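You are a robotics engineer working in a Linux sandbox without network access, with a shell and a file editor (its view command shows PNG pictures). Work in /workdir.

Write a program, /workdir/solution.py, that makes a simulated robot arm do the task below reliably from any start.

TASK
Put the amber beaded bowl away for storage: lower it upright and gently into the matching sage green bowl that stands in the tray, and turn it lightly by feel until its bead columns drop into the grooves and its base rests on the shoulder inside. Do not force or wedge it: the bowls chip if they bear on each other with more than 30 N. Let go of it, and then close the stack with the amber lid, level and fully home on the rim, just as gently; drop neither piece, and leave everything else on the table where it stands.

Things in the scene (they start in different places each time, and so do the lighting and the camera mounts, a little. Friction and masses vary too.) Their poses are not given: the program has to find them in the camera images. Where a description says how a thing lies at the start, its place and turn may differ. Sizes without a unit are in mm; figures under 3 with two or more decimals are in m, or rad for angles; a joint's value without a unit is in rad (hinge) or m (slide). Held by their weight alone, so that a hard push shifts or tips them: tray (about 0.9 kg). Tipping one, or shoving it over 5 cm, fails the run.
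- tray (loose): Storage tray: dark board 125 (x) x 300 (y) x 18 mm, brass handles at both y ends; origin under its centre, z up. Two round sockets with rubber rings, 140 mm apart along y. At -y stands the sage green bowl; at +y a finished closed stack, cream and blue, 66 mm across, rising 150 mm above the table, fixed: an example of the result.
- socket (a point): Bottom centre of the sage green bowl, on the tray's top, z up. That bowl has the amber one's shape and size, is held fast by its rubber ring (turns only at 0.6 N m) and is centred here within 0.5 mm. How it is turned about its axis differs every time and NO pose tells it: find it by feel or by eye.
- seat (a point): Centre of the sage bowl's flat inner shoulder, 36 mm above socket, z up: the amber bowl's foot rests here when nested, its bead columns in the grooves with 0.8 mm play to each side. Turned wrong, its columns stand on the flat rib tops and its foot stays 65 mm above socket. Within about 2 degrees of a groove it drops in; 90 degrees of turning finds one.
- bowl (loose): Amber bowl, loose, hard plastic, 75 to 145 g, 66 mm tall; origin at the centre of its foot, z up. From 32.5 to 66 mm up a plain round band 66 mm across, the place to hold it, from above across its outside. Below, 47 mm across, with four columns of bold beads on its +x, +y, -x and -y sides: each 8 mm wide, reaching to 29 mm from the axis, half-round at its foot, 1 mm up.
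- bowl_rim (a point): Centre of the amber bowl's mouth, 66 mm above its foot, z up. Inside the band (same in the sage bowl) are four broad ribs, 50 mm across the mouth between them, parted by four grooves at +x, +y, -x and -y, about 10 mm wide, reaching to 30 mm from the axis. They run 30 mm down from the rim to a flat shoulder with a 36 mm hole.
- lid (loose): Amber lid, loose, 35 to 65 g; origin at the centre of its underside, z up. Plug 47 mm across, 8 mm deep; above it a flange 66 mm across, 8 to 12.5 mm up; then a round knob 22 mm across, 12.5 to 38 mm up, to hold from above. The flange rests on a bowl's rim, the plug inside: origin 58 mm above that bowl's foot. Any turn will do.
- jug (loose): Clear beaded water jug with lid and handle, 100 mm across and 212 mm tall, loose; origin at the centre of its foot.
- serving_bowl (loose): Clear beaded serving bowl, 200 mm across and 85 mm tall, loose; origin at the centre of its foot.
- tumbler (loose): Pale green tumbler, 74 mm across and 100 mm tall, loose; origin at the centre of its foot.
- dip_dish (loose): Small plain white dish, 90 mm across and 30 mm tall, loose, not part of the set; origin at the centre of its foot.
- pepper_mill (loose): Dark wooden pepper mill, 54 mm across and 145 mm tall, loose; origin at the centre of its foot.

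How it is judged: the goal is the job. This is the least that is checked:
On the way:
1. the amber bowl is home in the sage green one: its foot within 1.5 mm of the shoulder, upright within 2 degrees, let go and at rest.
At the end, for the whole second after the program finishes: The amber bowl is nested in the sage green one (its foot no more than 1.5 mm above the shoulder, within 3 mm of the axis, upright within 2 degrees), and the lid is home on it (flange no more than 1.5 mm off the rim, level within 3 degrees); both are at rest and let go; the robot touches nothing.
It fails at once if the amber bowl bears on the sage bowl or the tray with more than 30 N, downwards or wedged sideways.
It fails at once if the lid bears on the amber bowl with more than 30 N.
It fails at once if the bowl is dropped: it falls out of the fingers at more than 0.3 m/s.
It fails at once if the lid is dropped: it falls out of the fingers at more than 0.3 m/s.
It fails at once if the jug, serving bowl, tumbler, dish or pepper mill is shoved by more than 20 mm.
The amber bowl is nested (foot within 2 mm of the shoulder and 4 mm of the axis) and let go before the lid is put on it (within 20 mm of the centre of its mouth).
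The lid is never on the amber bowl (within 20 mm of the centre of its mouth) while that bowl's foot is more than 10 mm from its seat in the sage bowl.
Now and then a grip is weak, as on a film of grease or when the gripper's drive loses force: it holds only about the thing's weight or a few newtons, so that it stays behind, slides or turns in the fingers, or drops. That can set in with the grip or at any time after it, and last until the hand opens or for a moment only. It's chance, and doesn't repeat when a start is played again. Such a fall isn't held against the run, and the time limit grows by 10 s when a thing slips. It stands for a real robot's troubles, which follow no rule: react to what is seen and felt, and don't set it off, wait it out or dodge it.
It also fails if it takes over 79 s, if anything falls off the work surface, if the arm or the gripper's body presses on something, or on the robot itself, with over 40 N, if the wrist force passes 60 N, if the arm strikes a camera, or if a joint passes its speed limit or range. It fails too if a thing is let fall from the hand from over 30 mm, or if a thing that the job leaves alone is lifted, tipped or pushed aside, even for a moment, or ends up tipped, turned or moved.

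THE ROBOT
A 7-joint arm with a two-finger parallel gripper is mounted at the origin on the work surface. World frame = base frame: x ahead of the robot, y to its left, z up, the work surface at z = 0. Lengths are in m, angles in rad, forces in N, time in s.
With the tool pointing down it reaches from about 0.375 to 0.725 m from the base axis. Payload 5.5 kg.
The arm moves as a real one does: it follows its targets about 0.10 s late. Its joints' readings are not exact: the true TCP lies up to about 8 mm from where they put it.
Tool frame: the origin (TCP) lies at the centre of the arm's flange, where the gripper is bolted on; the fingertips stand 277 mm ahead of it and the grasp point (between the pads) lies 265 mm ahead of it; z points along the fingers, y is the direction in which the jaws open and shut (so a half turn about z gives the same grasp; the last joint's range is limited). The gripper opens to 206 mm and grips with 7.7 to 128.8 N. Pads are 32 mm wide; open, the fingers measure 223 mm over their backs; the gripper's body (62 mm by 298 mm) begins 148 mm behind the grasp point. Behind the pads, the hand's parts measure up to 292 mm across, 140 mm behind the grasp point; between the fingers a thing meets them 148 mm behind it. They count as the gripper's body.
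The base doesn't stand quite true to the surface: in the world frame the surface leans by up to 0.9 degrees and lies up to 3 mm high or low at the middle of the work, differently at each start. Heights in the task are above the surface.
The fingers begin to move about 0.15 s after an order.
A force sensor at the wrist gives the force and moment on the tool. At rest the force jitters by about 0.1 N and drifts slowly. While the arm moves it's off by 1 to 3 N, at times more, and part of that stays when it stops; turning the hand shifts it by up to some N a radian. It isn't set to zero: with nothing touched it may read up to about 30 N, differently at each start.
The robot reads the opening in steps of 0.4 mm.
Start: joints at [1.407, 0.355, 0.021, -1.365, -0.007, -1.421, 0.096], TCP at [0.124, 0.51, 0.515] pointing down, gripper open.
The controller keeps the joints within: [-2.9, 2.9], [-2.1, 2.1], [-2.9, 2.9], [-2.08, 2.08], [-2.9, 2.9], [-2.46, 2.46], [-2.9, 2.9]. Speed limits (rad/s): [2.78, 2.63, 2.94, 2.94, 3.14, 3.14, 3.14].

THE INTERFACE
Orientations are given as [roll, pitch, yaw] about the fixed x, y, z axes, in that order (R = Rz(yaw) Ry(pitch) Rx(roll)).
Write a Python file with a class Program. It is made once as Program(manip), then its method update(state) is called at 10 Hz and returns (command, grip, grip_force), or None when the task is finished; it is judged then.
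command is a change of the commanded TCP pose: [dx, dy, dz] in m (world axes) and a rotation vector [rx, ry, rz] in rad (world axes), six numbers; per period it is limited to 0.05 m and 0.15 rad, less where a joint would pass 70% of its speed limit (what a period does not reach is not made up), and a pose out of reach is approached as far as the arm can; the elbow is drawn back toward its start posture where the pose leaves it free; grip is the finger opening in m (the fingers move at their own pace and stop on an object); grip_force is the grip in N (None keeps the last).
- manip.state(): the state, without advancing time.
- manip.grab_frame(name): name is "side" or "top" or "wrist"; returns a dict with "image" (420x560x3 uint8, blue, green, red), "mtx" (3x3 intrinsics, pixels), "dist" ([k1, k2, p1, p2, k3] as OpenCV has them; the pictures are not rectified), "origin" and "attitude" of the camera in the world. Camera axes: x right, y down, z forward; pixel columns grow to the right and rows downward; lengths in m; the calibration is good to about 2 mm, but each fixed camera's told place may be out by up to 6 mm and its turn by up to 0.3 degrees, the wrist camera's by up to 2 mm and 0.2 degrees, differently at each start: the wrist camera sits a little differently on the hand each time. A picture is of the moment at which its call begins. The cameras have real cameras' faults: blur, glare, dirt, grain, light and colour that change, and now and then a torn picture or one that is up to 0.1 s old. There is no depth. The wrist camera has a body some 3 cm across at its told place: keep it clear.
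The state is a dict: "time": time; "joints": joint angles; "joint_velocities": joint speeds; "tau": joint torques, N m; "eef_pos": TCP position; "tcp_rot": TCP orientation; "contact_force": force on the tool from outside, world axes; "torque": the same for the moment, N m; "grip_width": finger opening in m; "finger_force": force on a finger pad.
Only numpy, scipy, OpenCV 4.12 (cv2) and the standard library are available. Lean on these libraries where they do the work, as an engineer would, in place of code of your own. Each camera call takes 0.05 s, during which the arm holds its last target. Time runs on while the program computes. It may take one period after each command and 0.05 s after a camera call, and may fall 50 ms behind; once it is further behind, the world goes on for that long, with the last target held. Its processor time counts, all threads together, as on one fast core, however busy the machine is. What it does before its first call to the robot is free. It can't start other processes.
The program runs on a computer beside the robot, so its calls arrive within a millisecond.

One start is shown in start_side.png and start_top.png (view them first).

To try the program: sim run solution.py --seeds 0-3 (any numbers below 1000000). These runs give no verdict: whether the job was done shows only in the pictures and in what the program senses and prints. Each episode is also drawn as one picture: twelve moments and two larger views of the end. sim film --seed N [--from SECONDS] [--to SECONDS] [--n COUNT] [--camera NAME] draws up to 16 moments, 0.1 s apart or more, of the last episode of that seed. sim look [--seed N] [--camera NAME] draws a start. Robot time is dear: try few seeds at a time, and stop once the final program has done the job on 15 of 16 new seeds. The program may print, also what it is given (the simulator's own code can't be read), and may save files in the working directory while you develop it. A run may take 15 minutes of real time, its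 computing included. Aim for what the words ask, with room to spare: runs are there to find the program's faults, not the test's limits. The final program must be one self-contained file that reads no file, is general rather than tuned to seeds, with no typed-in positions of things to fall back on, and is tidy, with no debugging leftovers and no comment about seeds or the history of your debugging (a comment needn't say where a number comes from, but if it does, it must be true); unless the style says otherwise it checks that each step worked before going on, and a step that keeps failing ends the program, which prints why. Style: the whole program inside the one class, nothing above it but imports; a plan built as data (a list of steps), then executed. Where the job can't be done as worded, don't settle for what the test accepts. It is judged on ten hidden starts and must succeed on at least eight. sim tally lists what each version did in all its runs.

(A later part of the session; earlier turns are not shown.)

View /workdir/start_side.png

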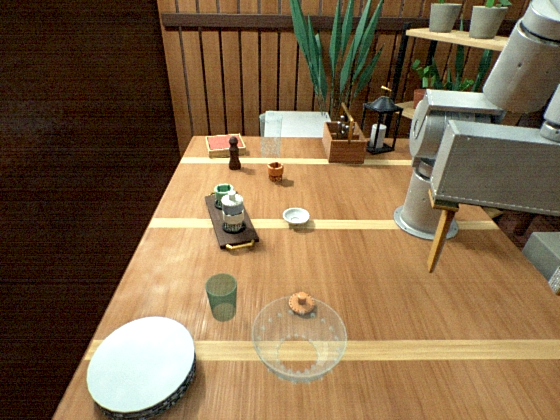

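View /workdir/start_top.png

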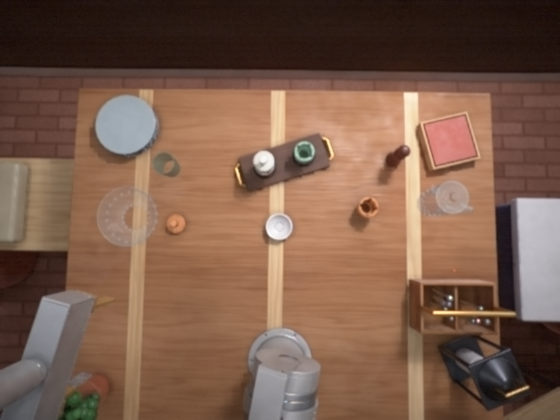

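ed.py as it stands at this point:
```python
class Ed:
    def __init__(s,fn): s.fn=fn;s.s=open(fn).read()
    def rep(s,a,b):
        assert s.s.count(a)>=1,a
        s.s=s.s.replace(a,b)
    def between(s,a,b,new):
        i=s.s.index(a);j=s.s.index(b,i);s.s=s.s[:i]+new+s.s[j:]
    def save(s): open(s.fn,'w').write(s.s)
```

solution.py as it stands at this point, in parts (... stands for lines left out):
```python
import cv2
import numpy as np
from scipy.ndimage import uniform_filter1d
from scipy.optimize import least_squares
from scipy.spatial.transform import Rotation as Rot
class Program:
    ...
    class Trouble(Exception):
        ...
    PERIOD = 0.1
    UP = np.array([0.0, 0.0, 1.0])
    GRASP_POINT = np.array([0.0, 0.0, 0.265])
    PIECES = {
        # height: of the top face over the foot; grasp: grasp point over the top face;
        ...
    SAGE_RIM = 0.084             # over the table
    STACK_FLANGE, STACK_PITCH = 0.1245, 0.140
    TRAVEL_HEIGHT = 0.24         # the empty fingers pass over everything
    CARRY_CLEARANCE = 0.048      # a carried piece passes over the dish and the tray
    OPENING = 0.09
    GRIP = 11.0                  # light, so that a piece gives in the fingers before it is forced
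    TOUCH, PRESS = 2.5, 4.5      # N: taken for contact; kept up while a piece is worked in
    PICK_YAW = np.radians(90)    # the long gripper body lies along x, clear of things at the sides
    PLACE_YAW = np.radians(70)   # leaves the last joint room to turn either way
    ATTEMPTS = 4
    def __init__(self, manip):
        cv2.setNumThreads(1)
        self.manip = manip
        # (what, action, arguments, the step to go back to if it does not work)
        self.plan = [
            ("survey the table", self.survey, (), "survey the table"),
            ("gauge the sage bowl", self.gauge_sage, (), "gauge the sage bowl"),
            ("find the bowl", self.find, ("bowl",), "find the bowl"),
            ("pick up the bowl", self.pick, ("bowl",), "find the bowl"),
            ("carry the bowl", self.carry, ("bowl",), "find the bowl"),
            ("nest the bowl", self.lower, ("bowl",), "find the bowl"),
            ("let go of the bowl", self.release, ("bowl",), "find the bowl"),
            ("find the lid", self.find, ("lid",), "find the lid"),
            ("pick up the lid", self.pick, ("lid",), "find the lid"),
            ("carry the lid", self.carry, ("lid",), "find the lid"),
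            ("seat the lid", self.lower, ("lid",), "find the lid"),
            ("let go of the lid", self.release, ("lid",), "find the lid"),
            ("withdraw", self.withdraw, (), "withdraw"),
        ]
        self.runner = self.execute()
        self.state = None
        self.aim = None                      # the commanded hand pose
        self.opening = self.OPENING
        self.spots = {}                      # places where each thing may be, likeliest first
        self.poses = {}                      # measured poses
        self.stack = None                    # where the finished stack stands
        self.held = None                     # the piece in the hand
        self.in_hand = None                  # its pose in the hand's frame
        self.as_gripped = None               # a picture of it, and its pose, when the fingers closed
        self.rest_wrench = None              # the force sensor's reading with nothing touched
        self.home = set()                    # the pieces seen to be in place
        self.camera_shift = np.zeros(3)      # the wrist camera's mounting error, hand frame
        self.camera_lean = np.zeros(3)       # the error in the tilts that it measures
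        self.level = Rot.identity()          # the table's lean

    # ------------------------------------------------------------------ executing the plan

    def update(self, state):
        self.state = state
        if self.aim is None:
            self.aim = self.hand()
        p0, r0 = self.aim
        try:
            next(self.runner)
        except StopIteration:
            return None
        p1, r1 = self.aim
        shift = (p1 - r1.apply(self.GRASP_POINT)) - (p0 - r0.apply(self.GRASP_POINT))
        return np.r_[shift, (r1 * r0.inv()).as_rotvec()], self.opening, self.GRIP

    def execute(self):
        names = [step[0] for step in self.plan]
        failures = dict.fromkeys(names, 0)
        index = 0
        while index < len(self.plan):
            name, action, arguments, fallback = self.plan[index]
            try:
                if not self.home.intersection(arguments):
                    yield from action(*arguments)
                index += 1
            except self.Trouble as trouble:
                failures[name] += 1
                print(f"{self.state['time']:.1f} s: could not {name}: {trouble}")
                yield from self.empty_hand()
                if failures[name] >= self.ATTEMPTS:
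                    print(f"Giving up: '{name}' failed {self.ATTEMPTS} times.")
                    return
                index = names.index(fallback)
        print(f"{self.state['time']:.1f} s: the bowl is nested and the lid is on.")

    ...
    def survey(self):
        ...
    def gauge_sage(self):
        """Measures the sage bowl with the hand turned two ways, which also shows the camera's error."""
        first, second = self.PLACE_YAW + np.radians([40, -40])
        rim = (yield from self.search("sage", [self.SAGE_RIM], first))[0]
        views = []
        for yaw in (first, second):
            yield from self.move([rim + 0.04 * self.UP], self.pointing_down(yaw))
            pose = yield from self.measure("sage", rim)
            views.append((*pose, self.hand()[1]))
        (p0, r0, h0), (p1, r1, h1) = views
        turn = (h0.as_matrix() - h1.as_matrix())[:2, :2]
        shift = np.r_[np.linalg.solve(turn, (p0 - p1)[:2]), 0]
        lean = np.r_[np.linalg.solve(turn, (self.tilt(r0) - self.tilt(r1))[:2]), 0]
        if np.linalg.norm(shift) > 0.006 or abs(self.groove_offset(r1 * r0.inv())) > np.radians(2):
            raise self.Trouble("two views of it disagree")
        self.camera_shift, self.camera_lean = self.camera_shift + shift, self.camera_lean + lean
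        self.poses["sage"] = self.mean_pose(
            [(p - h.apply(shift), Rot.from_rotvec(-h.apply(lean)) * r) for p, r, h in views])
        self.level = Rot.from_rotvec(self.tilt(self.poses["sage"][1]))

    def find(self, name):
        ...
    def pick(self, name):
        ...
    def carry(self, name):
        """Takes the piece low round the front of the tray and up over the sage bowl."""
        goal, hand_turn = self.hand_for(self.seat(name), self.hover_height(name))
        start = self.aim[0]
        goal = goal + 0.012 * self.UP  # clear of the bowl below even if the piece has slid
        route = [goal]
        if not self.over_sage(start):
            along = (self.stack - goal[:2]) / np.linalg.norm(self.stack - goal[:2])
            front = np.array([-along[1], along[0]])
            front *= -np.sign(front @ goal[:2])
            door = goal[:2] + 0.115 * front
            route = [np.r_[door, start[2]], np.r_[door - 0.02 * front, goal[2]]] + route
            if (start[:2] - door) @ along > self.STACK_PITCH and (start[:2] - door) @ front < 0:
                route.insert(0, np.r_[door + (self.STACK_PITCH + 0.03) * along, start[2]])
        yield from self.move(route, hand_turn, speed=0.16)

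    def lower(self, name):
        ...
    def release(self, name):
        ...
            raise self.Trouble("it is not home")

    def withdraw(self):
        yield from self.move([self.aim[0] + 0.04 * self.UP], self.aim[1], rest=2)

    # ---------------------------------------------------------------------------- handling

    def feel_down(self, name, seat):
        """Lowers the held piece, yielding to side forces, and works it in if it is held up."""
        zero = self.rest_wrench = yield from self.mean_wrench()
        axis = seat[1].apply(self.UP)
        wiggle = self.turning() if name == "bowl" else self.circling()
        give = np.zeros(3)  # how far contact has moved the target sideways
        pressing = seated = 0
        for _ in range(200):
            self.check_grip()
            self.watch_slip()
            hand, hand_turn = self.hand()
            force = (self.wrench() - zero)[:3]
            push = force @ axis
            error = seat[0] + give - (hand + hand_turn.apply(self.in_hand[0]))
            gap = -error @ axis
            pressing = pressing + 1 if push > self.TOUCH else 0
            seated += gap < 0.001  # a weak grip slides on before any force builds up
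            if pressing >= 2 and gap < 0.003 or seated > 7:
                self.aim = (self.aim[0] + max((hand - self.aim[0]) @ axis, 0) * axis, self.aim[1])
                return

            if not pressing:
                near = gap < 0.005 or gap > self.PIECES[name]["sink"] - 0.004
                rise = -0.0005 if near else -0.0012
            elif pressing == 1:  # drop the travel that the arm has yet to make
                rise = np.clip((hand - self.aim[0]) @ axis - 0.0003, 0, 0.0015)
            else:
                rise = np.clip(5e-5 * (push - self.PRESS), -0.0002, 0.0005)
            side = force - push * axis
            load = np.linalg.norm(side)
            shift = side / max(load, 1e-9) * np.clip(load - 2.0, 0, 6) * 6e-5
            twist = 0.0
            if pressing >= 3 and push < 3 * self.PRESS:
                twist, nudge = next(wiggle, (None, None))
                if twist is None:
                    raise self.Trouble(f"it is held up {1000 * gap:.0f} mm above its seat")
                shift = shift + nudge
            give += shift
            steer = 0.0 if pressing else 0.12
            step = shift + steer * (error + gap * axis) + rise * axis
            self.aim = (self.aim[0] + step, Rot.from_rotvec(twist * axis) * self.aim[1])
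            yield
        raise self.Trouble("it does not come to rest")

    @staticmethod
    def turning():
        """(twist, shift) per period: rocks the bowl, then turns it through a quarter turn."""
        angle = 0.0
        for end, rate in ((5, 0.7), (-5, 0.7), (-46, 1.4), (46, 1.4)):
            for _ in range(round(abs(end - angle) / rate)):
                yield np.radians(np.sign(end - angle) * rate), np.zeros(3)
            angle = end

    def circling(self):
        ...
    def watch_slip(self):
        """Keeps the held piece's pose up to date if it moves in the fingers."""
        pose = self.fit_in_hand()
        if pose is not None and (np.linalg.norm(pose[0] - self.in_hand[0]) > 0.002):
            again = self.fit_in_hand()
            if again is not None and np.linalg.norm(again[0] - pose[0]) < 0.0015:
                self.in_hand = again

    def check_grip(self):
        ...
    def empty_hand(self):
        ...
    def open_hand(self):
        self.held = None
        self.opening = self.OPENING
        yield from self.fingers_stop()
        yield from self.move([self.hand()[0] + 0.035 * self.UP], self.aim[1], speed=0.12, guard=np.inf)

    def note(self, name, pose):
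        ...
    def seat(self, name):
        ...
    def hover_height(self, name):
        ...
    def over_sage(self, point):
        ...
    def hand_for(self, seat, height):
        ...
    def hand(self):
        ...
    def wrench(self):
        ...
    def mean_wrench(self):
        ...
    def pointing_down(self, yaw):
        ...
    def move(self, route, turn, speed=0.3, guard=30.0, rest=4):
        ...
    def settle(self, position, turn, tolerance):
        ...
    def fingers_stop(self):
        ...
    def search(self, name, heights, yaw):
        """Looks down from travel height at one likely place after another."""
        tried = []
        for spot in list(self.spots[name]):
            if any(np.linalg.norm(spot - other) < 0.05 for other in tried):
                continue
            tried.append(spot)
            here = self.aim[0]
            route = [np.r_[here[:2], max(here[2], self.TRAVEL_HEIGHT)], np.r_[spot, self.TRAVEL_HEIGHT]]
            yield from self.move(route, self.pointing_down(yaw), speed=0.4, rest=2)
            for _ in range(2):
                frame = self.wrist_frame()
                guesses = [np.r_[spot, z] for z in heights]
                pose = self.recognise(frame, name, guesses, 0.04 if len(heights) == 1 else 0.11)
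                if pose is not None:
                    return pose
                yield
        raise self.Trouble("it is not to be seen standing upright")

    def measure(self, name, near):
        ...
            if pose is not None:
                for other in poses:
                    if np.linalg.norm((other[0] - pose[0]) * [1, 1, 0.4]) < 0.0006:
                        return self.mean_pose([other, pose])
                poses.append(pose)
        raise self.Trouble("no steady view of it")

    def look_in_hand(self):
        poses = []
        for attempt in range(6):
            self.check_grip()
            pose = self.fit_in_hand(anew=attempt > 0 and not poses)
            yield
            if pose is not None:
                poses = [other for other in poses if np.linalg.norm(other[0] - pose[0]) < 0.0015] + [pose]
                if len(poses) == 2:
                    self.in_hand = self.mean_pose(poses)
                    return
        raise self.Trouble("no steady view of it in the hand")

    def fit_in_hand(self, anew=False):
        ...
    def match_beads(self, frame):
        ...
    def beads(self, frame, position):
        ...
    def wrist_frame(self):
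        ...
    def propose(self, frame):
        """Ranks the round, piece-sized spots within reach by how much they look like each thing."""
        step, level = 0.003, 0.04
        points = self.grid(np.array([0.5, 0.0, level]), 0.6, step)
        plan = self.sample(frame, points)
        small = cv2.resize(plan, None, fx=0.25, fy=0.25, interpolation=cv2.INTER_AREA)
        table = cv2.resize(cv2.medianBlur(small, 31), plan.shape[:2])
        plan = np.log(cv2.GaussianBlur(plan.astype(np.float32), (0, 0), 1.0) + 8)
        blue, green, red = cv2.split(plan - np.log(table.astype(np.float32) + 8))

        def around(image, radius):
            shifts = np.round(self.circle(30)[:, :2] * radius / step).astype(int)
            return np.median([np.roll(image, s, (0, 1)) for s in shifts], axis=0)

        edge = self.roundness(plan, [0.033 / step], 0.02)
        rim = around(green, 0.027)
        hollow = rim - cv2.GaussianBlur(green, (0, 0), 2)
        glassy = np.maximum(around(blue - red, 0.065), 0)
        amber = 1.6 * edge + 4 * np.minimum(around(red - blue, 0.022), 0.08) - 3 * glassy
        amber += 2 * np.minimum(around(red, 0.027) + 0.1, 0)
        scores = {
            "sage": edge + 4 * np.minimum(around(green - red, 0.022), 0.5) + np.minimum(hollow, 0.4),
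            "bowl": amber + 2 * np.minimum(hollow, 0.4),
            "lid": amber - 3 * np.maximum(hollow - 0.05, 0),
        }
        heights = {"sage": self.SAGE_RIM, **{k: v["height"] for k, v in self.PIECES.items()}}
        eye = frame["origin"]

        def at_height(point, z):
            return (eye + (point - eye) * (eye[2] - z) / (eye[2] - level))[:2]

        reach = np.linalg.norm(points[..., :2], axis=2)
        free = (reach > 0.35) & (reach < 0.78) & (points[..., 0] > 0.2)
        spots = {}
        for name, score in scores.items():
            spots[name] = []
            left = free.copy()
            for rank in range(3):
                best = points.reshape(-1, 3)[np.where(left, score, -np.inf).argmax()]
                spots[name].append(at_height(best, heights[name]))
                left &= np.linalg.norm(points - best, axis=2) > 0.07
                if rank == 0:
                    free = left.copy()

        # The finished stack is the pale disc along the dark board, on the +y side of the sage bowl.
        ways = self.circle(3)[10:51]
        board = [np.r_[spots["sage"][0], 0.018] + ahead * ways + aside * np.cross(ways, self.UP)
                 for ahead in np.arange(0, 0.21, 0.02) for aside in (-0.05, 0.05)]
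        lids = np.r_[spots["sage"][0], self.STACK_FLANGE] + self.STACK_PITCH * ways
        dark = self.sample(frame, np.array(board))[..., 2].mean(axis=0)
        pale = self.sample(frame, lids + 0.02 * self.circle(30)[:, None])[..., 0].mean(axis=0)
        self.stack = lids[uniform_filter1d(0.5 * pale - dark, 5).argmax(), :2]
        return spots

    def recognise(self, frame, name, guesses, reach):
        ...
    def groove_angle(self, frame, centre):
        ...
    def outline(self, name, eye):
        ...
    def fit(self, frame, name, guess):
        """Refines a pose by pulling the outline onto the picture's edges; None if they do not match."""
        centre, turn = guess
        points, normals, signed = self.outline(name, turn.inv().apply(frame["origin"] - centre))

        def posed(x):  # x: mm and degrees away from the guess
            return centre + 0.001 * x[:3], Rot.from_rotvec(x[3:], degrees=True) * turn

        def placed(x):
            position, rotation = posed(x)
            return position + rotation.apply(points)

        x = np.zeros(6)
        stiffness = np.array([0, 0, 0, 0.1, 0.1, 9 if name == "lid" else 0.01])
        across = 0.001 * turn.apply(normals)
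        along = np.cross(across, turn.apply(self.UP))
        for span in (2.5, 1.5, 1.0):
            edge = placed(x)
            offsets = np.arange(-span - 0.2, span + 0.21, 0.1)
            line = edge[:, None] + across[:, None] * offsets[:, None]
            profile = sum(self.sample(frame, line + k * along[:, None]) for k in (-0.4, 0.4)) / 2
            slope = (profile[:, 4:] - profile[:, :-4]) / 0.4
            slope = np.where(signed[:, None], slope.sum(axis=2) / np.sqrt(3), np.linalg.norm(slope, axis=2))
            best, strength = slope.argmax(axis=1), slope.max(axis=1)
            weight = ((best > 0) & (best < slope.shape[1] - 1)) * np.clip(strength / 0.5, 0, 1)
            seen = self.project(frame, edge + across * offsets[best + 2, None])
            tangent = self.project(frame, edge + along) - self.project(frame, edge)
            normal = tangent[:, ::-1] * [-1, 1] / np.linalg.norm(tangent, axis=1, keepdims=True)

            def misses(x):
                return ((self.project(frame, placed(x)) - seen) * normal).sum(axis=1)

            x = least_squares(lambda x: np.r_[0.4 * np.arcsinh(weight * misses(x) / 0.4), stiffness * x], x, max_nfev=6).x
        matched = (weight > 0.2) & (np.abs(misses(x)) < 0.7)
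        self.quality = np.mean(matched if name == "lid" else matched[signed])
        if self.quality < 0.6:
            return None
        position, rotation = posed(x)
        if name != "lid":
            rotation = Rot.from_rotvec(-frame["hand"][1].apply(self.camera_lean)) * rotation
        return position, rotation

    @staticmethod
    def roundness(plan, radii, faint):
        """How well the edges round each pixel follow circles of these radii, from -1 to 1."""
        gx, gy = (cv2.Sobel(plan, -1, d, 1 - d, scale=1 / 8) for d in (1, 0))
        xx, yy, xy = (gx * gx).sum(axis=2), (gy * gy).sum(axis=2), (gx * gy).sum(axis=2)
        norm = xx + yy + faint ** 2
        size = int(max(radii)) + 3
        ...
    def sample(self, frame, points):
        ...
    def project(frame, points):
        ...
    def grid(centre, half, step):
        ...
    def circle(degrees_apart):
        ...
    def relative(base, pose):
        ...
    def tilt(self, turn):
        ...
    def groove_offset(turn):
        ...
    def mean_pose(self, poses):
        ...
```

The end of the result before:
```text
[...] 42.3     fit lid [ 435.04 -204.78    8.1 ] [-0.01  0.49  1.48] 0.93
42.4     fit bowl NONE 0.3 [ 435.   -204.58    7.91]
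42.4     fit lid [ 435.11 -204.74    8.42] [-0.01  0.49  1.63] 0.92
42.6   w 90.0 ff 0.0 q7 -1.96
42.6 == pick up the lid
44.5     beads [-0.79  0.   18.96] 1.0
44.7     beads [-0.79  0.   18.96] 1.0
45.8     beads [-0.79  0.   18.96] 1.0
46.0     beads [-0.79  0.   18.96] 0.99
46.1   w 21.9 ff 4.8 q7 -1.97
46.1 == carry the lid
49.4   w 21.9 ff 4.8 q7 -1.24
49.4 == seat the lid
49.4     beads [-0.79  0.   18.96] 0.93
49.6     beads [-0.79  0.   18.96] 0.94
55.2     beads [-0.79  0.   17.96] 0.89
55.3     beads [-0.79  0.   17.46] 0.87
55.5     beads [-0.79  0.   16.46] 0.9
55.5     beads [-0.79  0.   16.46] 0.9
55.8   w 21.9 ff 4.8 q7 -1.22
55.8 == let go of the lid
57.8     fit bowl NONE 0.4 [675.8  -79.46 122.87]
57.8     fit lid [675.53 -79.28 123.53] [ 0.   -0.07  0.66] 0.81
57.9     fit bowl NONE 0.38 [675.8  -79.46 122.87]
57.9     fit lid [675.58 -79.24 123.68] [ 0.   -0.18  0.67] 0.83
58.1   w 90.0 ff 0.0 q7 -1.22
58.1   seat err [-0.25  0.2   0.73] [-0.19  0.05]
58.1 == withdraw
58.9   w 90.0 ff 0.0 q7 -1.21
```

```bash
cd /workdir; python3 - <<'E'
from ed import Ed
e=Ed('solution.py')
e.rep("self.quality = np.mean(matched if name == \"lid\" else matched[signed])\n        if self.quality < 0.6:","quality = np.mean(matched if name == \"lid\" else matched[signed])\n        if quality < 0.6:")
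e.between("    def update","    def execute",'''    def update(self, state):
        self.state = state
        if self.aim is None:
            self.aim = self.sent = self.hand()
        try:
            next(self.runner)
        except StopIteration:
            return None
        (p0, r0), (p1, r1) = self.sent, self.aim
        self.sent = self.aim
        shift = (p1 - r1.apply(self.GRASP_POINT)) - (p0 - r0.apply(self.GRASP_POINT))
        return np.r_[shift, (r1 * r0.inv()).as_rotvec()], self.opening, self.GRIP

''')
e.rep("        self.aim = None                      # the commanded hand pose\n","        self.aim = self.sent = None          # the hand pose wanted, and the last one commanded\n")
e.rep("speed=0.4, rest=2)\n","speed=0.4, rest=2)\n            if np.linalg.norm(self.hand()[0] - self.aim[0]) > 0.02:  # the controller cut the move short\n                self.aim = self.sent = self.hand()\n")
e.rep("self.camera_shift + shift, self.camera_lean + lean","shift, lean")
e.between("            if (start[:2] - door) @ along","        yield from self.move(route, hand_turn",'''            if (start[:2] - door) @ front < 0:  # it starts beside the tray
                corner = np.clip((start[:2] - door) @ along, -0.09, self.STACK_PITCH + 0.05)
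                route.insert(0, np.r_[door + corner * along, start[2]])
''')
e.rep("        yield from self.move([self.hand()[0] + 0.035 * self.UP], self.aim[1], speed=0.12, guard=np.inf)","""        if self.aim[0][2] < self.TRAVEL_HEIGHT - 0.035:
            yield from self.move([self.aim[0] + 0.035 * self.UP], self.aim[1], speed=0.12)""")
e.rep("        pose = self.fit_in_hand()\n        if pose is not None and (np.linalg.norm(pose[0] - self.in_hand[0]) > 0.002):\n            again = self.fit_in_hand()",
"        pose = self.fit_in_hand() or self.fit_in_hand(anew=True)\n        if pose is not None and np.linalg.norm(pose[0] - self.in_hand[0]) > 0.002:\n            again = self.fit_in_hand(anew=True)")
e.between("    def feel_down","    @staticmethod\n    def turning",'''    def feel_down(self, name, seat):
        """Lowers the held piece, yielding to side loads, and works it in if it is held up."""
        self.rest_wrench = yield from self.mean_wrench()
        axis = seat[1].apply(self.UP)
        sink = self.PIECES[name]["sink"]
        wiggle = self.turning() if name == "bowl" else self.circling()
        give = np.zeros(3)  # how far contact has moved the target sideways
        pressing = seated = 0
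        for _ in range(200):
            self.check_grip()
            self.watch_slip()
            hand, hand_turn = self.hand()
            force, torque = np.split(self.wrench() - self.rest_wrench, 2)
            push, wring = force @ axis, torque @ axis
            error = seat[0] + give - (hand + hand_turn.apply(self.in_hand[0]))
            gap = -error @ axis
            ahead = max((hand - self.aim[0]) @ axis, 0)  # travel that the arm has yet to make
            pressing = pressing + 1 if push > self.TOUCH else 0
            seated += gap < 0.001  # a weak grip slides on before any force builds up
            if (pressing >= 2 and gap < 0.003) or seated > 7:
                self.aim = (self.aim[0] + ahead * axis, self.aim[1])
                return

            if not pressing:
                rise = -0.0012 if 0.005 < gap < sink - 0.004 else -0.0005
            elif pressing == 1:
                rise = np.clip(ahead - 0.0003, 0, 0.0015)
            else:
                rise = np.clip(5e-5 * (push - self.PRESS), -0.0002, 0.0005)

            side = force - push * axis
            load = np.linalg.norm(side)
            shift = 6e-5 * np.clip(load - 2.0, 0, 6) * side / max(load, 1e-9)
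            twist = 0.03 * np.sign(wring) * np.clip(abs(wring) - 0.15, 0, 0.2)
            if name == "bowl" and gap < sink - 0.005:  # in the grooves: it must not be turned any more
                if pressing > 15:
                    raise self.Trouble(f"it is wedged {1000 * gap:.0f} mm above its seat")
            elif pressing >= 3 and push < 3 * self.PRESS and abs(wring) < 0.3:
                work = next(wiggle, None)
                if work is None:
                    raise self.Trouble(f"it is held up {1000 * gap:.0f} mm above its seat")
                twist, shift = work[0], shift + work[1]
            give += shift
            steer = 0.0 if pressing else 0.12 * (error + gap * axis)
            self.aim = (self.aim[0] + shift + steer + rise * axis, Rot.from_rotvec(twist * axis) * self.aim[1])
            yield
        raise self.Trouble("it does not come to rest")

''')
e.save()
E
cat > go.sh <<'E'
cat solution.py devtail.py ${2:-/dev/null} | sed 's/^        quality = /        quality = self.quality = /' > dev.py; sim run dev.py --seeds $1
E
cat solution.py | sed -n 1,420p
```

```bash
cd /workdir; sh go.sh 8-11
```

```text
import cv2
import numpy as np
from scipy.ndimage import uniform_filter1d
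from scipy.optimize import least_squares
from scipy.spatial.transform import Rotation as Rot


class Program:
    """Nests the amber bowl in the sage one and closes it with the lid.

    The top camera proposes where the pieces are; the wrist camera measures them, on the
    table and in the hand; the force sensor guides the last centimetres.

    A pose is (position, Rotation). The hand's is that of its grasp point. A piece's is that
    of the centre of its top face (rim or flange), with x along a groove for the bowls.
    Steps are generators that yield once per control period.
    """

    class Trouble(Exception):
        """A step did not work."""

    PERIOD = 0.1
    UP = np.array([0.0, 0.0, 1.0])
    GRASP_POINT = np.array([0.0, 0.0, 0.265])
    PIECES = {
        # height: of the top face over the foot; grasp: grasp point over the top face;
        # width: where it is held; sink: how far the foot goes into the bowl below.
        "bowl": dict(height=0.066, grasp=-0.012, width=0.066, sink=0.030, onto="sage"),
        "lid": dict(height=0.0125, grasp=0.019, width=0.022, sink=0.008, onto="bowl"),
    }
    SAGE_RIM = 0.084             # over the table
    STACK_FLANGE, STACK_PITCH = 0.1245, 0.140
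    TRAVEL_HEIGHT = 0.24         # the empty fingers pass over everything
    CARRY_CLEARANCE = 0.048      # a carried piece passes over the dish and the tray
    OPENING = 0.09
    GRIP = 11.0                  # light, so that a piece gives in the fingers before it is forced
    TOUCH, PRESS = 2.5, 4.5      # N: taken for contact; kept up while a piece is worked in
    PICK_YAW = np.radians(90)    # the long gripper body lies along x, clear of things at the sides
    PLACE_YAW = np.radians(70)   # leaves the last joint room to turn either way
    ATTEMPTS = 4

    def __init__(self, manip):
        cv2.setNumThreads(1)
        self.manip = manip
        # (what, action, arguments, the step to go back to if it does not work)
        self.plan = [
            ("survey the table", self.survey, (), "survey the table"),
            ("gauge the sage bowl", self.gauge_sage, (), "gauge the sage bowl"),
            ("find the bowl", self.find, ("bowl",), "find the bowl"),
            ("pick up the bowl", self.pick, ("bowl",), "find the bowl"),
            ("carry the bowl", self.carry, ("bowl",), "find the bowl"),
            ("nest the bowl", self.lower, ("bowl",), "find the bowl"),
            ("let go of the bowl", self.release, ("bowl",), "find the bowl"),
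            ("find the lid", self.find, ("lid",), "find the lid"),
            ("pick up the lid", self.pick, ("lid",), "find the lid"),
            ("carry the lid", self.carry, ("lid",), "find the lid"),
            ("seat the lid", self.lower, ("lid",), "find the lid"),
            ("let go of the lid", self.release, ("lid",), "find the lid"),
            ("withdraw", self.withdraw, (), "withdraw"),
        ]
        self.runner = self.execute()
        self.state = None
        self.aim = self.sent = None          # the hand pose wanted, and the last one commanded
        self.opening = self.OPENING
        self.spots = {}                      # places where each thing may be, likeliest first
        self.poses = {}                      # measured poses
        self.stack = None                    # where the finished stack stands
        self.held = None                     # the piece in the hand
        self.in_hand = None                  # its pose in the hand's frame
        self.as_gripped = None               # a picture of it, and its pose, when the fingers closed
        self.rest_wrench = None              # the force sensor's reading with nothing touched
        self.home = set()                    # the pieces seen to be in place
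        self.camera_shift = np.zeros(3)      # the wrist camera's mounting error, hand frame
        self.camera_lean = np.zeros(3)       # the error in the tilts that it measures
        self.level = Rot.identity()          # the table's lean

    # ------------------------------------------------------------------ executing the plan

    def update(self, state):
        self.state = state
        if self.aim is None:
            self.aim = self.sent = self.hand()
        try:
            next(self.runner)
        except StopIteration:
            return None
        (p0, r0), (p1, r1) = self.sent, self.aim
        self.sent = self.aim
        shift = (p1 - r1.apply(self.GRASP_POINT)) - (p0 - r0.apply(self.GRASP_POINT))
        return np.r_[shift, (r1 * r0.inv()).as_rotvec()], self.opening, self.GRIP

    def execute(self):
        names = [step[0] for step in self.plan]
        failures = dict.fromkeys(names, 0)
        index = 0
        while index < len(self.plan):
            name, action, arguments, fallback = self.plan[index]
            try:
                if not self.home.intersection(arguments):
                    yield from action(*arguments)
                index += 1
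            except self.Trouble as trouble:
                failures[name] += 1
                print(f"{self.state['time']:.1f} s: could not {name}: {trouble}")
                yield from self.empty_hand()
                if failures[name] >= self.ATTEMPTS:
                    print(f"Giving up: '{name}' failed {self.ATTEMPTS} times.")
                    return
                index = names.index(fallback)
        print(f"{self.state['time']:.1f} s: the bowl is nested and the lid is on.")

    # ------------------------------------------------------------------------------- steps

    def survey(self):
        """Lists likely places for each thing from the top camera."""
        frames = [self.manip.grab_frame("top") for _ in range(3)]
        frame = dict(frames[0], image=np.median([f["image"] for f in frames], axis=0).astype(np.uint8))
        self.spots = self.propose(frame)
        yield

    def gauge_sage(self):
        """Measures the sage bowl with the hand turned two ways, which also shows the camera's error."""
        first, second = self.PLACE_YAW + np.radians([40, -40])
        rim = (yield from self.search("sage", [self.SAGE_RIM], first))[0]
        views = []
        for yaw in (first, second):
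            yield from self.move([rim + 0.04 * self.UP], self.pointing_down(yaw))
            pose = yield from self.measure("sage", rim)
            views.append((*pose, self.hand()[1]))
        (p0, r0, h0), (p1, r1, h1) = views
        turn = (h0.as_matrix() - h1.as_matrix())[:2, :2]
        shift = np.r_[np.linalg.solve(turn, (p0 - p1)[:2]), 0]
        lean = np.r_[np.linalg.solve(turn, (self.tilt(r0) - self.tilt(r1))[:2]), 0]
        if np.linalg.norm(shift) > 0.006 or abs(self.groove_offset(r1 * r0.inv())) > np.radians(2):
            raise self.Trouble("two views of it disagree")
        self.camera_shift, self.camera_lean = shift, lean
        self.poses["sage"] = self.mean_pose(
            [(p - h.apply(shift), Rot.from_rotvec(-h.apply(lean)) * r) for p, r, h in views])
        self.level = Rot.from_rotvec(self.tilt(self.poses["sage"][1]))

    def find(self, name):
        """Finds a piece, wherever it was left, and measures it from close by."""
        height = self.PIECES[name]["height"]
        table = self.poses["sage"][0][2] - self.SAGE_RIM
        heights = [table + height]
        if name in self.poses:
            heights += [table + 0.018 + height, self.seat(name)[0][2], self.hover_height(name)]
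        top = (yield from self.search(name, heights, self.PICK_YAW))[0]
        above = max(self.PIECES[name]["grasp"], 0) + 0.045
        yield from self.move([top + above * self.UP], self.pointing_down(self.PICK_YAW))
        self.note(name, (yield from self.measure(name, top)))

    def pick(self, name):
        piece = self.PIECES[name]
        top, turn = self.poses[name]
        hand_turn = self.aim[1]
        lean = self.tilt(turn) - self.tilt(self.level)
        if np.linalg.norm(lean) > np.radians(3):  # it has come to rest askew
            hand_turn = Rot.from_rotvec(lean) * hand_turn
        grasp = top - hand_turn.apply(piece["grasp"] * self.UP)
        self.opening = piece["width"] + 0.024
        yield from self.move([grasp], hand_turn, speed=0.08, guard=12.0)
        yield from self.settle(grasp, hand_turn, tolerance=0.001)
        self.rest_wrench = self.wrench()
        self.opening = 0.0
        yield from self.fingers_stop()
        if abs(self.state["grip_width"] - piece["width"]) > 0.005:
            raise self.Trouble(f"the fingers closed to {1000 * self.state['grip_width']:.0f} mm")
        if self.state["finger_force"] < 0.5 * self.GRIP:
            raise self.Trouble("the grip is weak")
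        self.held = name
        position, turn = self.relative(self.hand(), (top, turn))
        self.in_hand = (position * [1, 0, 1], turn)  # the jaws have centred it
        self.as_gripped = (self.wrist_frame(), self.in_hand)
        yield from self.look_in_hand()
        before = self.in_hand[0]
        rise = self.CARRY_CLEARANCE
        if self.over_sage(top):
            rise = max(self.hover_height(name) + 0.005 - top[2], 0.005)
        yield from self.move([self.aim[0] + rise * self.UP], hand_turn, speed=0.12, rest=1)
        yield from self.look_in_hand()
        self.rest_wrench = self.wrench()
        if np.linalg.norm(self.in_hand[0] - before) > 0.005:
            raise self.Trouble("it slid in the fingers")

    def carry(self, name):
        """Takes the piece low round the front of the tray and up over the sage bowl."""
        goal, hand_turn = self.hand_for(self.seat(name), self.hover_height(name))
        start = self.aim[0]
        goal = goal + 0.012 * self.UP  # clear of the bowl below even if the piece has slid
        route = [goal]
        if not self.over_sage(start):
            along = (self.stack - goal[:2]) / np.linalg.norm(self.stack - goal[:2])
            front = np.array([-along[1], along[0]])
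            front *= -np.sign(front @ goal[:2])
            door = goal[:2] + 0.115 * front
            route = [np.r_[door, start[2]], np.r_[door - 0.02 * front, goal[2]]] + route
            if (start[:2] - door) @ front < 0:  # it starts beside the tray
                corner = np.clip((start[:2] - door) @ along, -0.09, self.STACK_PITCH + 0.05)
                route.insert(0, np.r_[door + corner * along, start[2]])
        yield from self.move(route, hand_turn, speed=0.16)

    def lower(self, name):
        """Lines the piece up by eye, then lets it down by feel until it rests on its seat."""
        yield from self.look_in_hand()
        seat = self.seat(name)
        goal, hand_turn = self.hand_for(seat, self.hover_height(name) - 0.004)
        yield from self.move([goal], hand_turn, speed=0.03, guard=8.0, rest=2)
        yield from self.settle(goal, hand_turn, tolerance=0.0004)
        yield from self.feel_down(name, seat)

    def release(self, name):
        """Lets go and checks that the piece lies where it belongs."""
        yield from self.open_hand()
        self.note(name, (yield from self.measure(name, self.seat(name)[0])))
        if name not in self.home:
            raise self.Trouble("it is not home")

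    def withdraw(self):
        yield from self.move([self.aim[0] + 0.04 * self.UP], self.aim[1], rest=2)

    # ---------------------------------------------------------------------------- handling

    def feel_down(self, name, seat):
        """Lowers the held piece, yielding to side loads, and works it in if it is held up."""
        self.rest_wrench = yield from self.mean_wrench()
        axis = seat[1].apply(self.UP)
        sink = self.PIECES[name]["sink"]
        wiggle = self.turning() if name == "bowl" else self.circling()
        give = np.zeros(3)  # how far contact has moved the target sideways
        pressing = seated = 0
        for _ in range(200):
            self.check_grip()
            self.watch_slip()
            hand, hand_turn = self.hand()
            force, torque = np.split(self.wrench() - self.rest_wrench, 2)
            push, wring = force @ axis, torque @ axis
            error = seat[0] + give - (hand + hand_turn.apply(self.in_hand[0]))
            gap = -error @ axis
            ahead = max((hand - self.aim[0]) @ axis, 0)  # travel that the arm has yet to make
            pressing = pressing + 1 if push > self.TOUCH else 0
            seated += gap < 0.001  # a weak grip slides on before any force builds up
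            if (pressing >= 2 and gap < 0.003) or seated > 7:
                self.aim = (self.aim[0] + ahead * axis, self.aim[1])
                return

            if not pressing:
                rise = -0.0012 if 0.005 < gap < sink - 0.004 else -0.0005
            elif pressing == 1:
                rise = np.clip(ahead - 0.0003, 0, 0.0015)
            else:
                rise = np.clip(5e-5 * (push - self.PRESS), -0.0002, 0.0005)

            side = force - push * axis
            load = np.linalg.norm(side)
            shift = 6e-5 * np.clip(load - 2.0, 0, 6) * side / max(load, 1e-9)
            twist = 0.03 * np.sign(wring) * np.clip(abs(wring) - 0.15, 0, 0.2)
            if name == "bowl" and gap < sink - 0.005:  # in the grooves: it must not be turned any more
                if pressing > 15:
                    raise self.Trouble(f"it is wedged {1000 * gap:.0f} mm above its seat")
            elif pressing >= 3 and push < 3 * self.PRESS and abs(wring) < 0.3:
                work = next(wiggle, None)
                if work is None:
                    raise self.Trouble(f"it is held up {1000 * gap:.0f} mm above its seat")
                twist, shift = work[0], shift + work[1]
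            give += shift
            steer = 0.0 if pressing else 0.12 * (error + gap * axis)
            self.aim = (self.aim[0] + shift + steer + rise * axis, Rot.from_rotvec(twist * axis) * self.aim[1])
            yield
        raise self.Trouble("it does not come to rest")

    @staticmethod
    def turning():
        """(twist, shift) per period: rocks the bowl, then turns it through a quarter turn."""
        angle = 0.0
        for end, rate in ((5, 0.7), (-5, 0.7), (-46, 1.4), (46, 1.4)):
            for _ in range(round(abs(end - angle) / rate)):
                yield np.radians(np.sign(end - angle) * rate), np.zeros(3)
            angle = end

    def circling(self):
        """(twist, shift) per period: slides the lid once round a small circle."""
        path = np.vstack([np.zeros(3), 0.001 * self.circle(360), 0.002 * self.circle(24), np.zeros(3)])
        for shift in np.diff(path, axis=0):
            yield 0.0, shift

    def watch_slip(self):
        """Keeps the held piece's pose up to date if it moves in the fingers."""
        pose = self.fit_in_hand() or self.fit_in_hand(anew=True)
        if pose is not None and np.linalg.norm(pose[0] - self.in_hand[0]) > 0.002:
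            again = self.fit_in_hand(anew=True)
            if again is not None and np.linalg.norm(again[0] - pose[0]) < 0.0015:
                self.in_hand = again

    def check_grip(self):
        if self.held and self.state["grip_width"] < self.PIECES[self.held]["width"] - 0.005:
            self.spots[self.held].insert(0, self.hand()[0][:2])
            self.held = None
            raise self.Trouble("it slipped out of the fingers")

    def empty_hand(self):
        """After a failure: rests any piece still held on what is below it, then lets go."""
        try:
            if self.held:
                if not self.over_sage(self.aim[0]):
                    place = self.poses[self.held][0] - self.aim[1].apply(self.in_hand[0]) + 0.004 * self.UP
                    yield from self.move([np.r_[place[:2], self.aim[0][2]], place], self.aim[1], speed=0.1)
                self.spots[self.held].insert(0, self.hand()[0][:2])
                for _ in range(30):
                    if (self.wrench() - self.rest_wrench)[2] > self.TOUCH:
                        break
                    self.check_grip()
                    self.aim = (self.aim[0] - 0.0005 * self.UP, self.aim[1])
                    yield
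        except self.Trouble as trouble:
            print(f"While setting it down, {trouble}.")
        yield from self.open_hand()

    def open_hand(self):
        self.held = None
        self.opening = self.OPENING
        yield from self.fingers_stop()
        if self.aim[0][2] < self.TRAVEL_HEIGHT - 0.035:
            yield from self.move([self.aim[0] + 0.035 * self.UP], self.aim[1], speed=0.12)

    def note(self, name, pose):
        """Records where a piece was seen, and whether that is where it belongs."""
        self.poses[name] = pose
        self.spots[name].insert(0, pose[0][:2])
        seat = self.seat(name)
        if (np.linalg.norm(pose[0] - seat[0]) < 0.004
                and np.linalg.norm(self.tilt(pose[1]) - self.tilt(seat[1])) < np.radians(4)):
            self.home.add(name)

    def seat(self, name):
        """The pose that a piece has when it is home."""
        piece = self.PIECES[name]
        rim, turn = self.poses[piece["onto"]][0], self.poses["sage"][1]
        return rim + turn.apply(self.UP) * (piece["height"] - piece["sink"]), turn

    def hover_height(self, name):
        """Height of a piece's top face when its foot is just clear of the bowl below."""
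        return self.seat(name)[0][2] + self.PIECES[name]["sink"] + 0.008

    def over_sage(self, point):
        return np.linalg.norm((point - self.poses["sage"][0])[:2]) < 0.04

    def hand_for(self, seat, height):
        """The hand pose that holds the piece true to its seat, on the seat's axis, at a height."""
        position, turn = seat
        hand_turn = self.pointing_down(self.PLACE_YAW)
        if self.held == "bowl":
            mismatch = turn.inv() * hand_turn * self.in_hand[1]
            quarters = np.round(mismatch.as_euler("zyx")[0] / (np.pi / 2))
            hand_turn = turn * Rot.from_euler("z", quarters * np.pi / 2) * self.in_hand[1].inv()
        top = position + turn.apply(self.UP) * (height - position[2])
        return top - hand_turn.apply(self.in_hand[0]), hand_turn

    # ------------------------------------------------------------------------------ motion

    def hand(self):
        turn = Rot.from_euler("xyz", self.state["tcp_rot"])
        return self.state["eef_pos"] + turn.apply(self.GRASP_POINT), turn

    def wrench(self):
        return np.r_[self.state["contact_force"], self.state["torque"]]

    def mean_wrench(self):
        readings = []
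        for _ in range(3):
            readings.append(self.wrench())
            yield
        return np.mean(readings, axis=0)

    def pointing_down(self, yaw):
        return self.level * Rot.from_euler("xyz", [np.pi, 0, yaw])

    def move(self, route, turn, speed=0.3, guard=30.0, rest=4):
        """Follows a route of points smoothly while turning the hand, and stops at a knock."""
        start, start_turn = self.aim
        points = np.vstack([start, *route])
        run = np.r_[0, np.cumsum(np.linalg.norm(np.diff(points, axis=0), axis=1) + 1e-9)]
        rotation = (turn * start_turn.inv()).as_rotvec()
        count = int(max(run[-1] / speed, np.linalg.norm(rotation) / 1.1) / self.PERIOD) + 1
        share = np.r_[np.zeros(2), np.arange(1, count + 1) / count, np.ones(2)]
        samples = np.column_stack([np.interp(share * run[-1], run, c) for c in points.T] + [share])
        for _ in range(2):
            samples = uniform_filter1d(samples, 3, axis=0, mode="nearest")
        zero = self.wrench()[:3]
        for sample in [*samples, *[samples[-1]] * rest]:
            self.check_grip()
            if np.linalg.norm(self.wrench()[:3] - zero) > guard:
                self.aim = (self.hand()[0] + 0.002 * self.UP, self.aim[1])
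                raise self.Trouble("the hand ran into something")
            self.aim = (sample[:3], Rot.from_rotvec(sample[3] * rotation) * start_turn)
            yield

    def settle(self, position, turn, tolerance):
        """Works off the error that joint friction leaves."""
        for _ in range(12):
            self.check_grip()
            hand, hand_turn = self.hand()
            error = position - hand
            if np.linalg.norm(error[:2]) < tolerance and abs(error[2]) < 0.0015:
                return
            twist = Rot.from_rotvec(0.15 * (turn * hand_turn.inv()).as_rotvec())
            self.aim = (self.aim[0] + 0.25 * error, twist * self.aim[1])
            yield

    def fingers_stop(self):
        widths = []
        while len(widths) < 30 and (len(widths) < 5 or np.ptp(widths[-3:]) > 0.0005):
            yield
            widths.append(self.state["grip_width"])

    # ----------------------------------------------------------------------------- looking

    def search(self, name, heights, yaw):
        """Looks down from travel height at one likely place after another."""
        tried = []
```

```text
seed 8: ran (49.56 s, 0.21 s of it while the program computed)
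  peaks (forces smoothed over 0.04 s; joint_speed as a share of its limit): {'wrist_N': 10.81, 'joint_speed': 0.52}
  printed:
    bowl end gap 0.3 feel peak side/down [ 1.78 10.18] dur 7.1
    let go of the bowl seat err [ 0.33 -0.08 -0.28] tilt [-0.03 -0.16]
    lid end gap 0.3 feel peak side/down [1.21 8.52] dur 5.6
    let go of the lid seat err [ 0.25  0.1  -0.14] tilt [-0.37 -0.23]
    48.3 s: the bowl is nested and the lid is on.
    /workdir/d/r_1799219401865872776
seed 9: ran (52.31 s, 0.21 s of it while the program computed)
  peaks (forces smoothed over 0.04 s; joint_speed as a share of its limit): {'wrist_N': 12.3, 'joint_speed': 0.42}
  printed:
    bowl end gap 0.2 feel peak side/down [ 2.01 12.67] dur 7.4
    let go of the bowl seat err [ 0.24  0.33 -0.04] tilt [-0.09 -0.  ]
    lid end gap -1.1 feel peak side/down [ 1.65 12.55] dur 6.1
    let go of the lid seat err [ 0.09 -0.04  0.01] tilt [-0.24  0.05]
    51.0 s: the bowl is nested and the lid is on.
    /workdir/d/r_1799219401812911417
seed 10: ran (57.04 s, 0.24 s of it while the program computed)
  peaks (forces smoothed over 0.04 s; joint_speed as a share of its limit): {'wrist_N': 14.66, 'joint_speed': 0.45}
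  printed:
    bowl end gap 0.0 feel peak side/down [ 1.9 11.7] dur 7.2
    let go of the bowl seat err [ 0.21  0.18 -0.2 ] tilt [-0.2   0.08]
    33.1 s: could not pick up the lid: the grip is weak
    lid end gap -0.4 feel peak side/down [ 2.3  12.77] dur 5.8
    let go of the lid seat err [-0.15  0.47  1.75] tilt [0.63 0.02]
    55.7 s: the bowl is nested and the lid is on.
    /workdir/d/r_1799219401807333228
seed 11: ran (52.51 s, 0.26 s of it while the program computed)
  peaks (forces smoothed over 0.04 s; joint_speed as a share of its limit): {'wrist_N': 16.87, 'joint_speed': 0.54}
  printed:
    bowl end gap 0.3 feel peak side/down [2.02 9.49] dur 7.2
    let go of the bowl seat err [ 0.07  0.16 -0.29] tilt [-0.13  0.15]
    lid end gap 0.4 feel peak side/down [ 2.77 14.23] dur 5.6
    let go of the lid seat err [-0.26  0.14  0.09] tilt [-0.25 -0.54]
    51.1 s: the bowl is nested and the lid is on.
    /workdir/d/r_1799219401807274518
seed 8 drawn, picture: /workdir/pics/film_16_8.png
seed 9 drawn, picture: /workdir/pics/film_16_9.png
seed 10 drawn, picture: /workdir/pics/film_16_10.png
seed 11 drawn, picture: /workdir/pics/film_16_11.png
4 run
```

```bash
cd /workdir; python3 - <<'E'
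from ed import Ed
e=Ed('solution.py')
e.rep('''        yield from self.look_in_hand()
        before =''','''        seen_before = yield from self.look_in_hand()
        before =''')
e.rep('''        yield from self.look_in_hand()
        self.rest_wrench = self.wrench()
        if np.linalg.norm(self.in_hand[0] - before) > 0.005:''','''        seen = yield from self.look_in_hand()
        self.rest_wrench = self.wrench()
        if (seen_before and not seen) or np.linalg.norm(self.in_hand[0] - before) > 0.005:''')
e.rep('''    def look_in_hand(self):
''','''    def look_in_hand(self):
        """Updates the held piece's pose; returns whether two pictures agreed on it."""
''')
e.rep('''                    return
        raise self.Trouble("no steady view of it in the hand")''','''                    return True
        return False''')
e.rep('''        route = [goal]
        if not self.over_sage(start):
''','''        if np.linalg.norm((start - goal)[:2]) < 0.11:
            route = [np.r_[start[:2], goal[2]], goal]
        else:
''')
e.rep("goal[2]]] + route","goal[2]], goal]")
e.rep('''                if not self.over_sage(self.aim[0]):
                    place''','''                stroke = 0.055
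                if not self.over_sage(self.aim[0]):
                    stroke = 0.010
                    place''')
e.rep("for _ in range(30):\n                    if (self.wrench()","for _ in range(round(stroke / 0.0005)):\n                    if (self.wrench()")
e.rep("    def pick(self, name):\n",'    def pick(self, name):\n        """Grips the piece, lifts it and checks that it came along."""\n')
e.rep("        path = np.vstack([np.zeros(3), 0.001 * self.circle(360), 0.002 * self.circle(24), np.zeros(3)])","        path = np.vstack([np.zeros(3), [0.001, 0, 0], 0.002 * self.circle(24), np.zeros(3)])")
e.rep("    SAGE_RIM = 0.084             # over the table\n    STACK_FLANGE, STACK_PITCH = 0.1245, 0.140\n","    TRAY_TOP, SAGE_RIM, STACK_FLANGE = 0.018, 0.084, 0.1245  # heights over the table\n    STACK_PITCH = 0.140          # from the sage bowl to the finished stack\n")
e.rep("table + 0.018 + height","table + self.TRAY_TOP + height");e.rep('[0], 0.018] + ahead','[0], self.TRAY_TOP] + ahead')
e.rep("                if not self.home.intersection(arguments):\n","                if not self.home.intersection(arguments):  # nothing more to do for a piece that is home\n")
e.save()
E
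cat > inj3.py <<'E'
Dev=Program
class Program(Dev):
    n=0;fired=False
    def check_grip(s):
        if s.cur=='carry the lid' and not s.fired:
            if s.n or np.linalg.norm((s.hand()[0]-s.poses['sage'][0])[:2])<.118: s.n+=1
            if s.n==1: s.opening=.026
            if s.n==4: s.opening=0;s.fired=True
        super().check_grip()
E
sh go.sh 12 inj3.py;  cat $(ls d/r_*.txt | tail -1) | awk '$1>34' | grep -v " e \["
```

```text
seed 12: ran (60.25 s, 0.25 s of it while the program computed)
  peaks (forces smoothed over 0.04 s; joint_speed as a share of its limit): {'wrist_N': 11.46, 'joint_speed': 0.52}
  printed:
    bowl end gap -0.3 feel peak side/down [ 1.81 10.71] dur 7.2
    let go of the bowl seat err [ 0.16  0.2  -0.44] tilt [0.04 0.18]
    38.1 s: could not carry the lid: it slipped out of the fingers
    lid end gap -0.3 feel peak side/down [ 2.08 10.31] dur 5.8
    let go of the lid seat err [ 0.16 -0.73 -0.5 ] tilt [-0.41  0.11]
    59.0 s: the bowl is nested and the lid is on.
    /workdir/d/r_1799219528396934441
seed 12 drawn, picture: /workdir/pics/film_17_12.png
1 run
34.2     beads [-0.78  0.   18.95] 1.0
34.3     beads [-0.78  0.   18.95] 1.0
35.5     beads [-0.78  0.   18.95] 0.98
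35.6     beads [-0.78  0.   18.95] 0.98
35.8   w 21.6 ff 11.0 q7 -1.99
35.8 == carry the lid
38.1 !! it slipped out of the fingers
40.1 == find the lid
41.0     fit bowl NONE 0.43 [416.21 -16.92  12.6 ]
41.0     fit lid [415.92 -17.22  10.56] [ 0.    0.08 -1.11] 0.97
42.5     fit bowl NONE 0.44 [416.92 -18.22  10.56]
42.5     fit lid [416.95 -18.03  10.71] [-0.   -0.36 -0.65] 0.91
42.6     fit bowl NONE 0.41 [416.92 -18.22  10.56]
42.6     fit lid [416.9  -17.92  11.49] [-0.   -0.51 -0.43] 0.91
42.8   w 90.0 ff 0.0 q7 -1.54
42.8 == pick up the lid
44.8     beads [-0.32  0.   18.97] 0.99
44.9     beads [-0.32  0.   19.47] 0.97
46.0     beads [-0.32  0.   18.97] 0.69
46.2     beads [-0.32  0.   18.97] 0.7
46.4   w 21.6 ff 11.0 q7 -1.56
46.4 == carry the lid
48.5   w 21.6 ff 11.0 q7 -1.25
48.5 == seat the lid
48.5     beads [-0.32  0.   19.47] 0.68
48.7     beads [-0.32  0.   19.47] 0.68
55.9   w 21.6 ff 11.0 q7 -1.23
55.9 == let go of the lid
57.9     fit bowl NONE 0.45 [550.4  -50.05 124.15]
57.9     fit lid [550.56 -50.76 123.73] [-0.   -0.1  -0.59] 0.83
58.0     fit bowl NONE 0.48 [550.4  -50.05 124.15]
58.0     fit lid [550.55 -50.8  123.59] [-0.   -0.21 -0.55] 0.81
58.1   w 90.0 ff 0.0 q7 -1.22
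58.1   seat err [ 0.16 -0.73 -0.5 ] [-0.41  0.11]
58.1 == withdraw
59.0   w 90.0 ff 0.0 q7 -1.22
```

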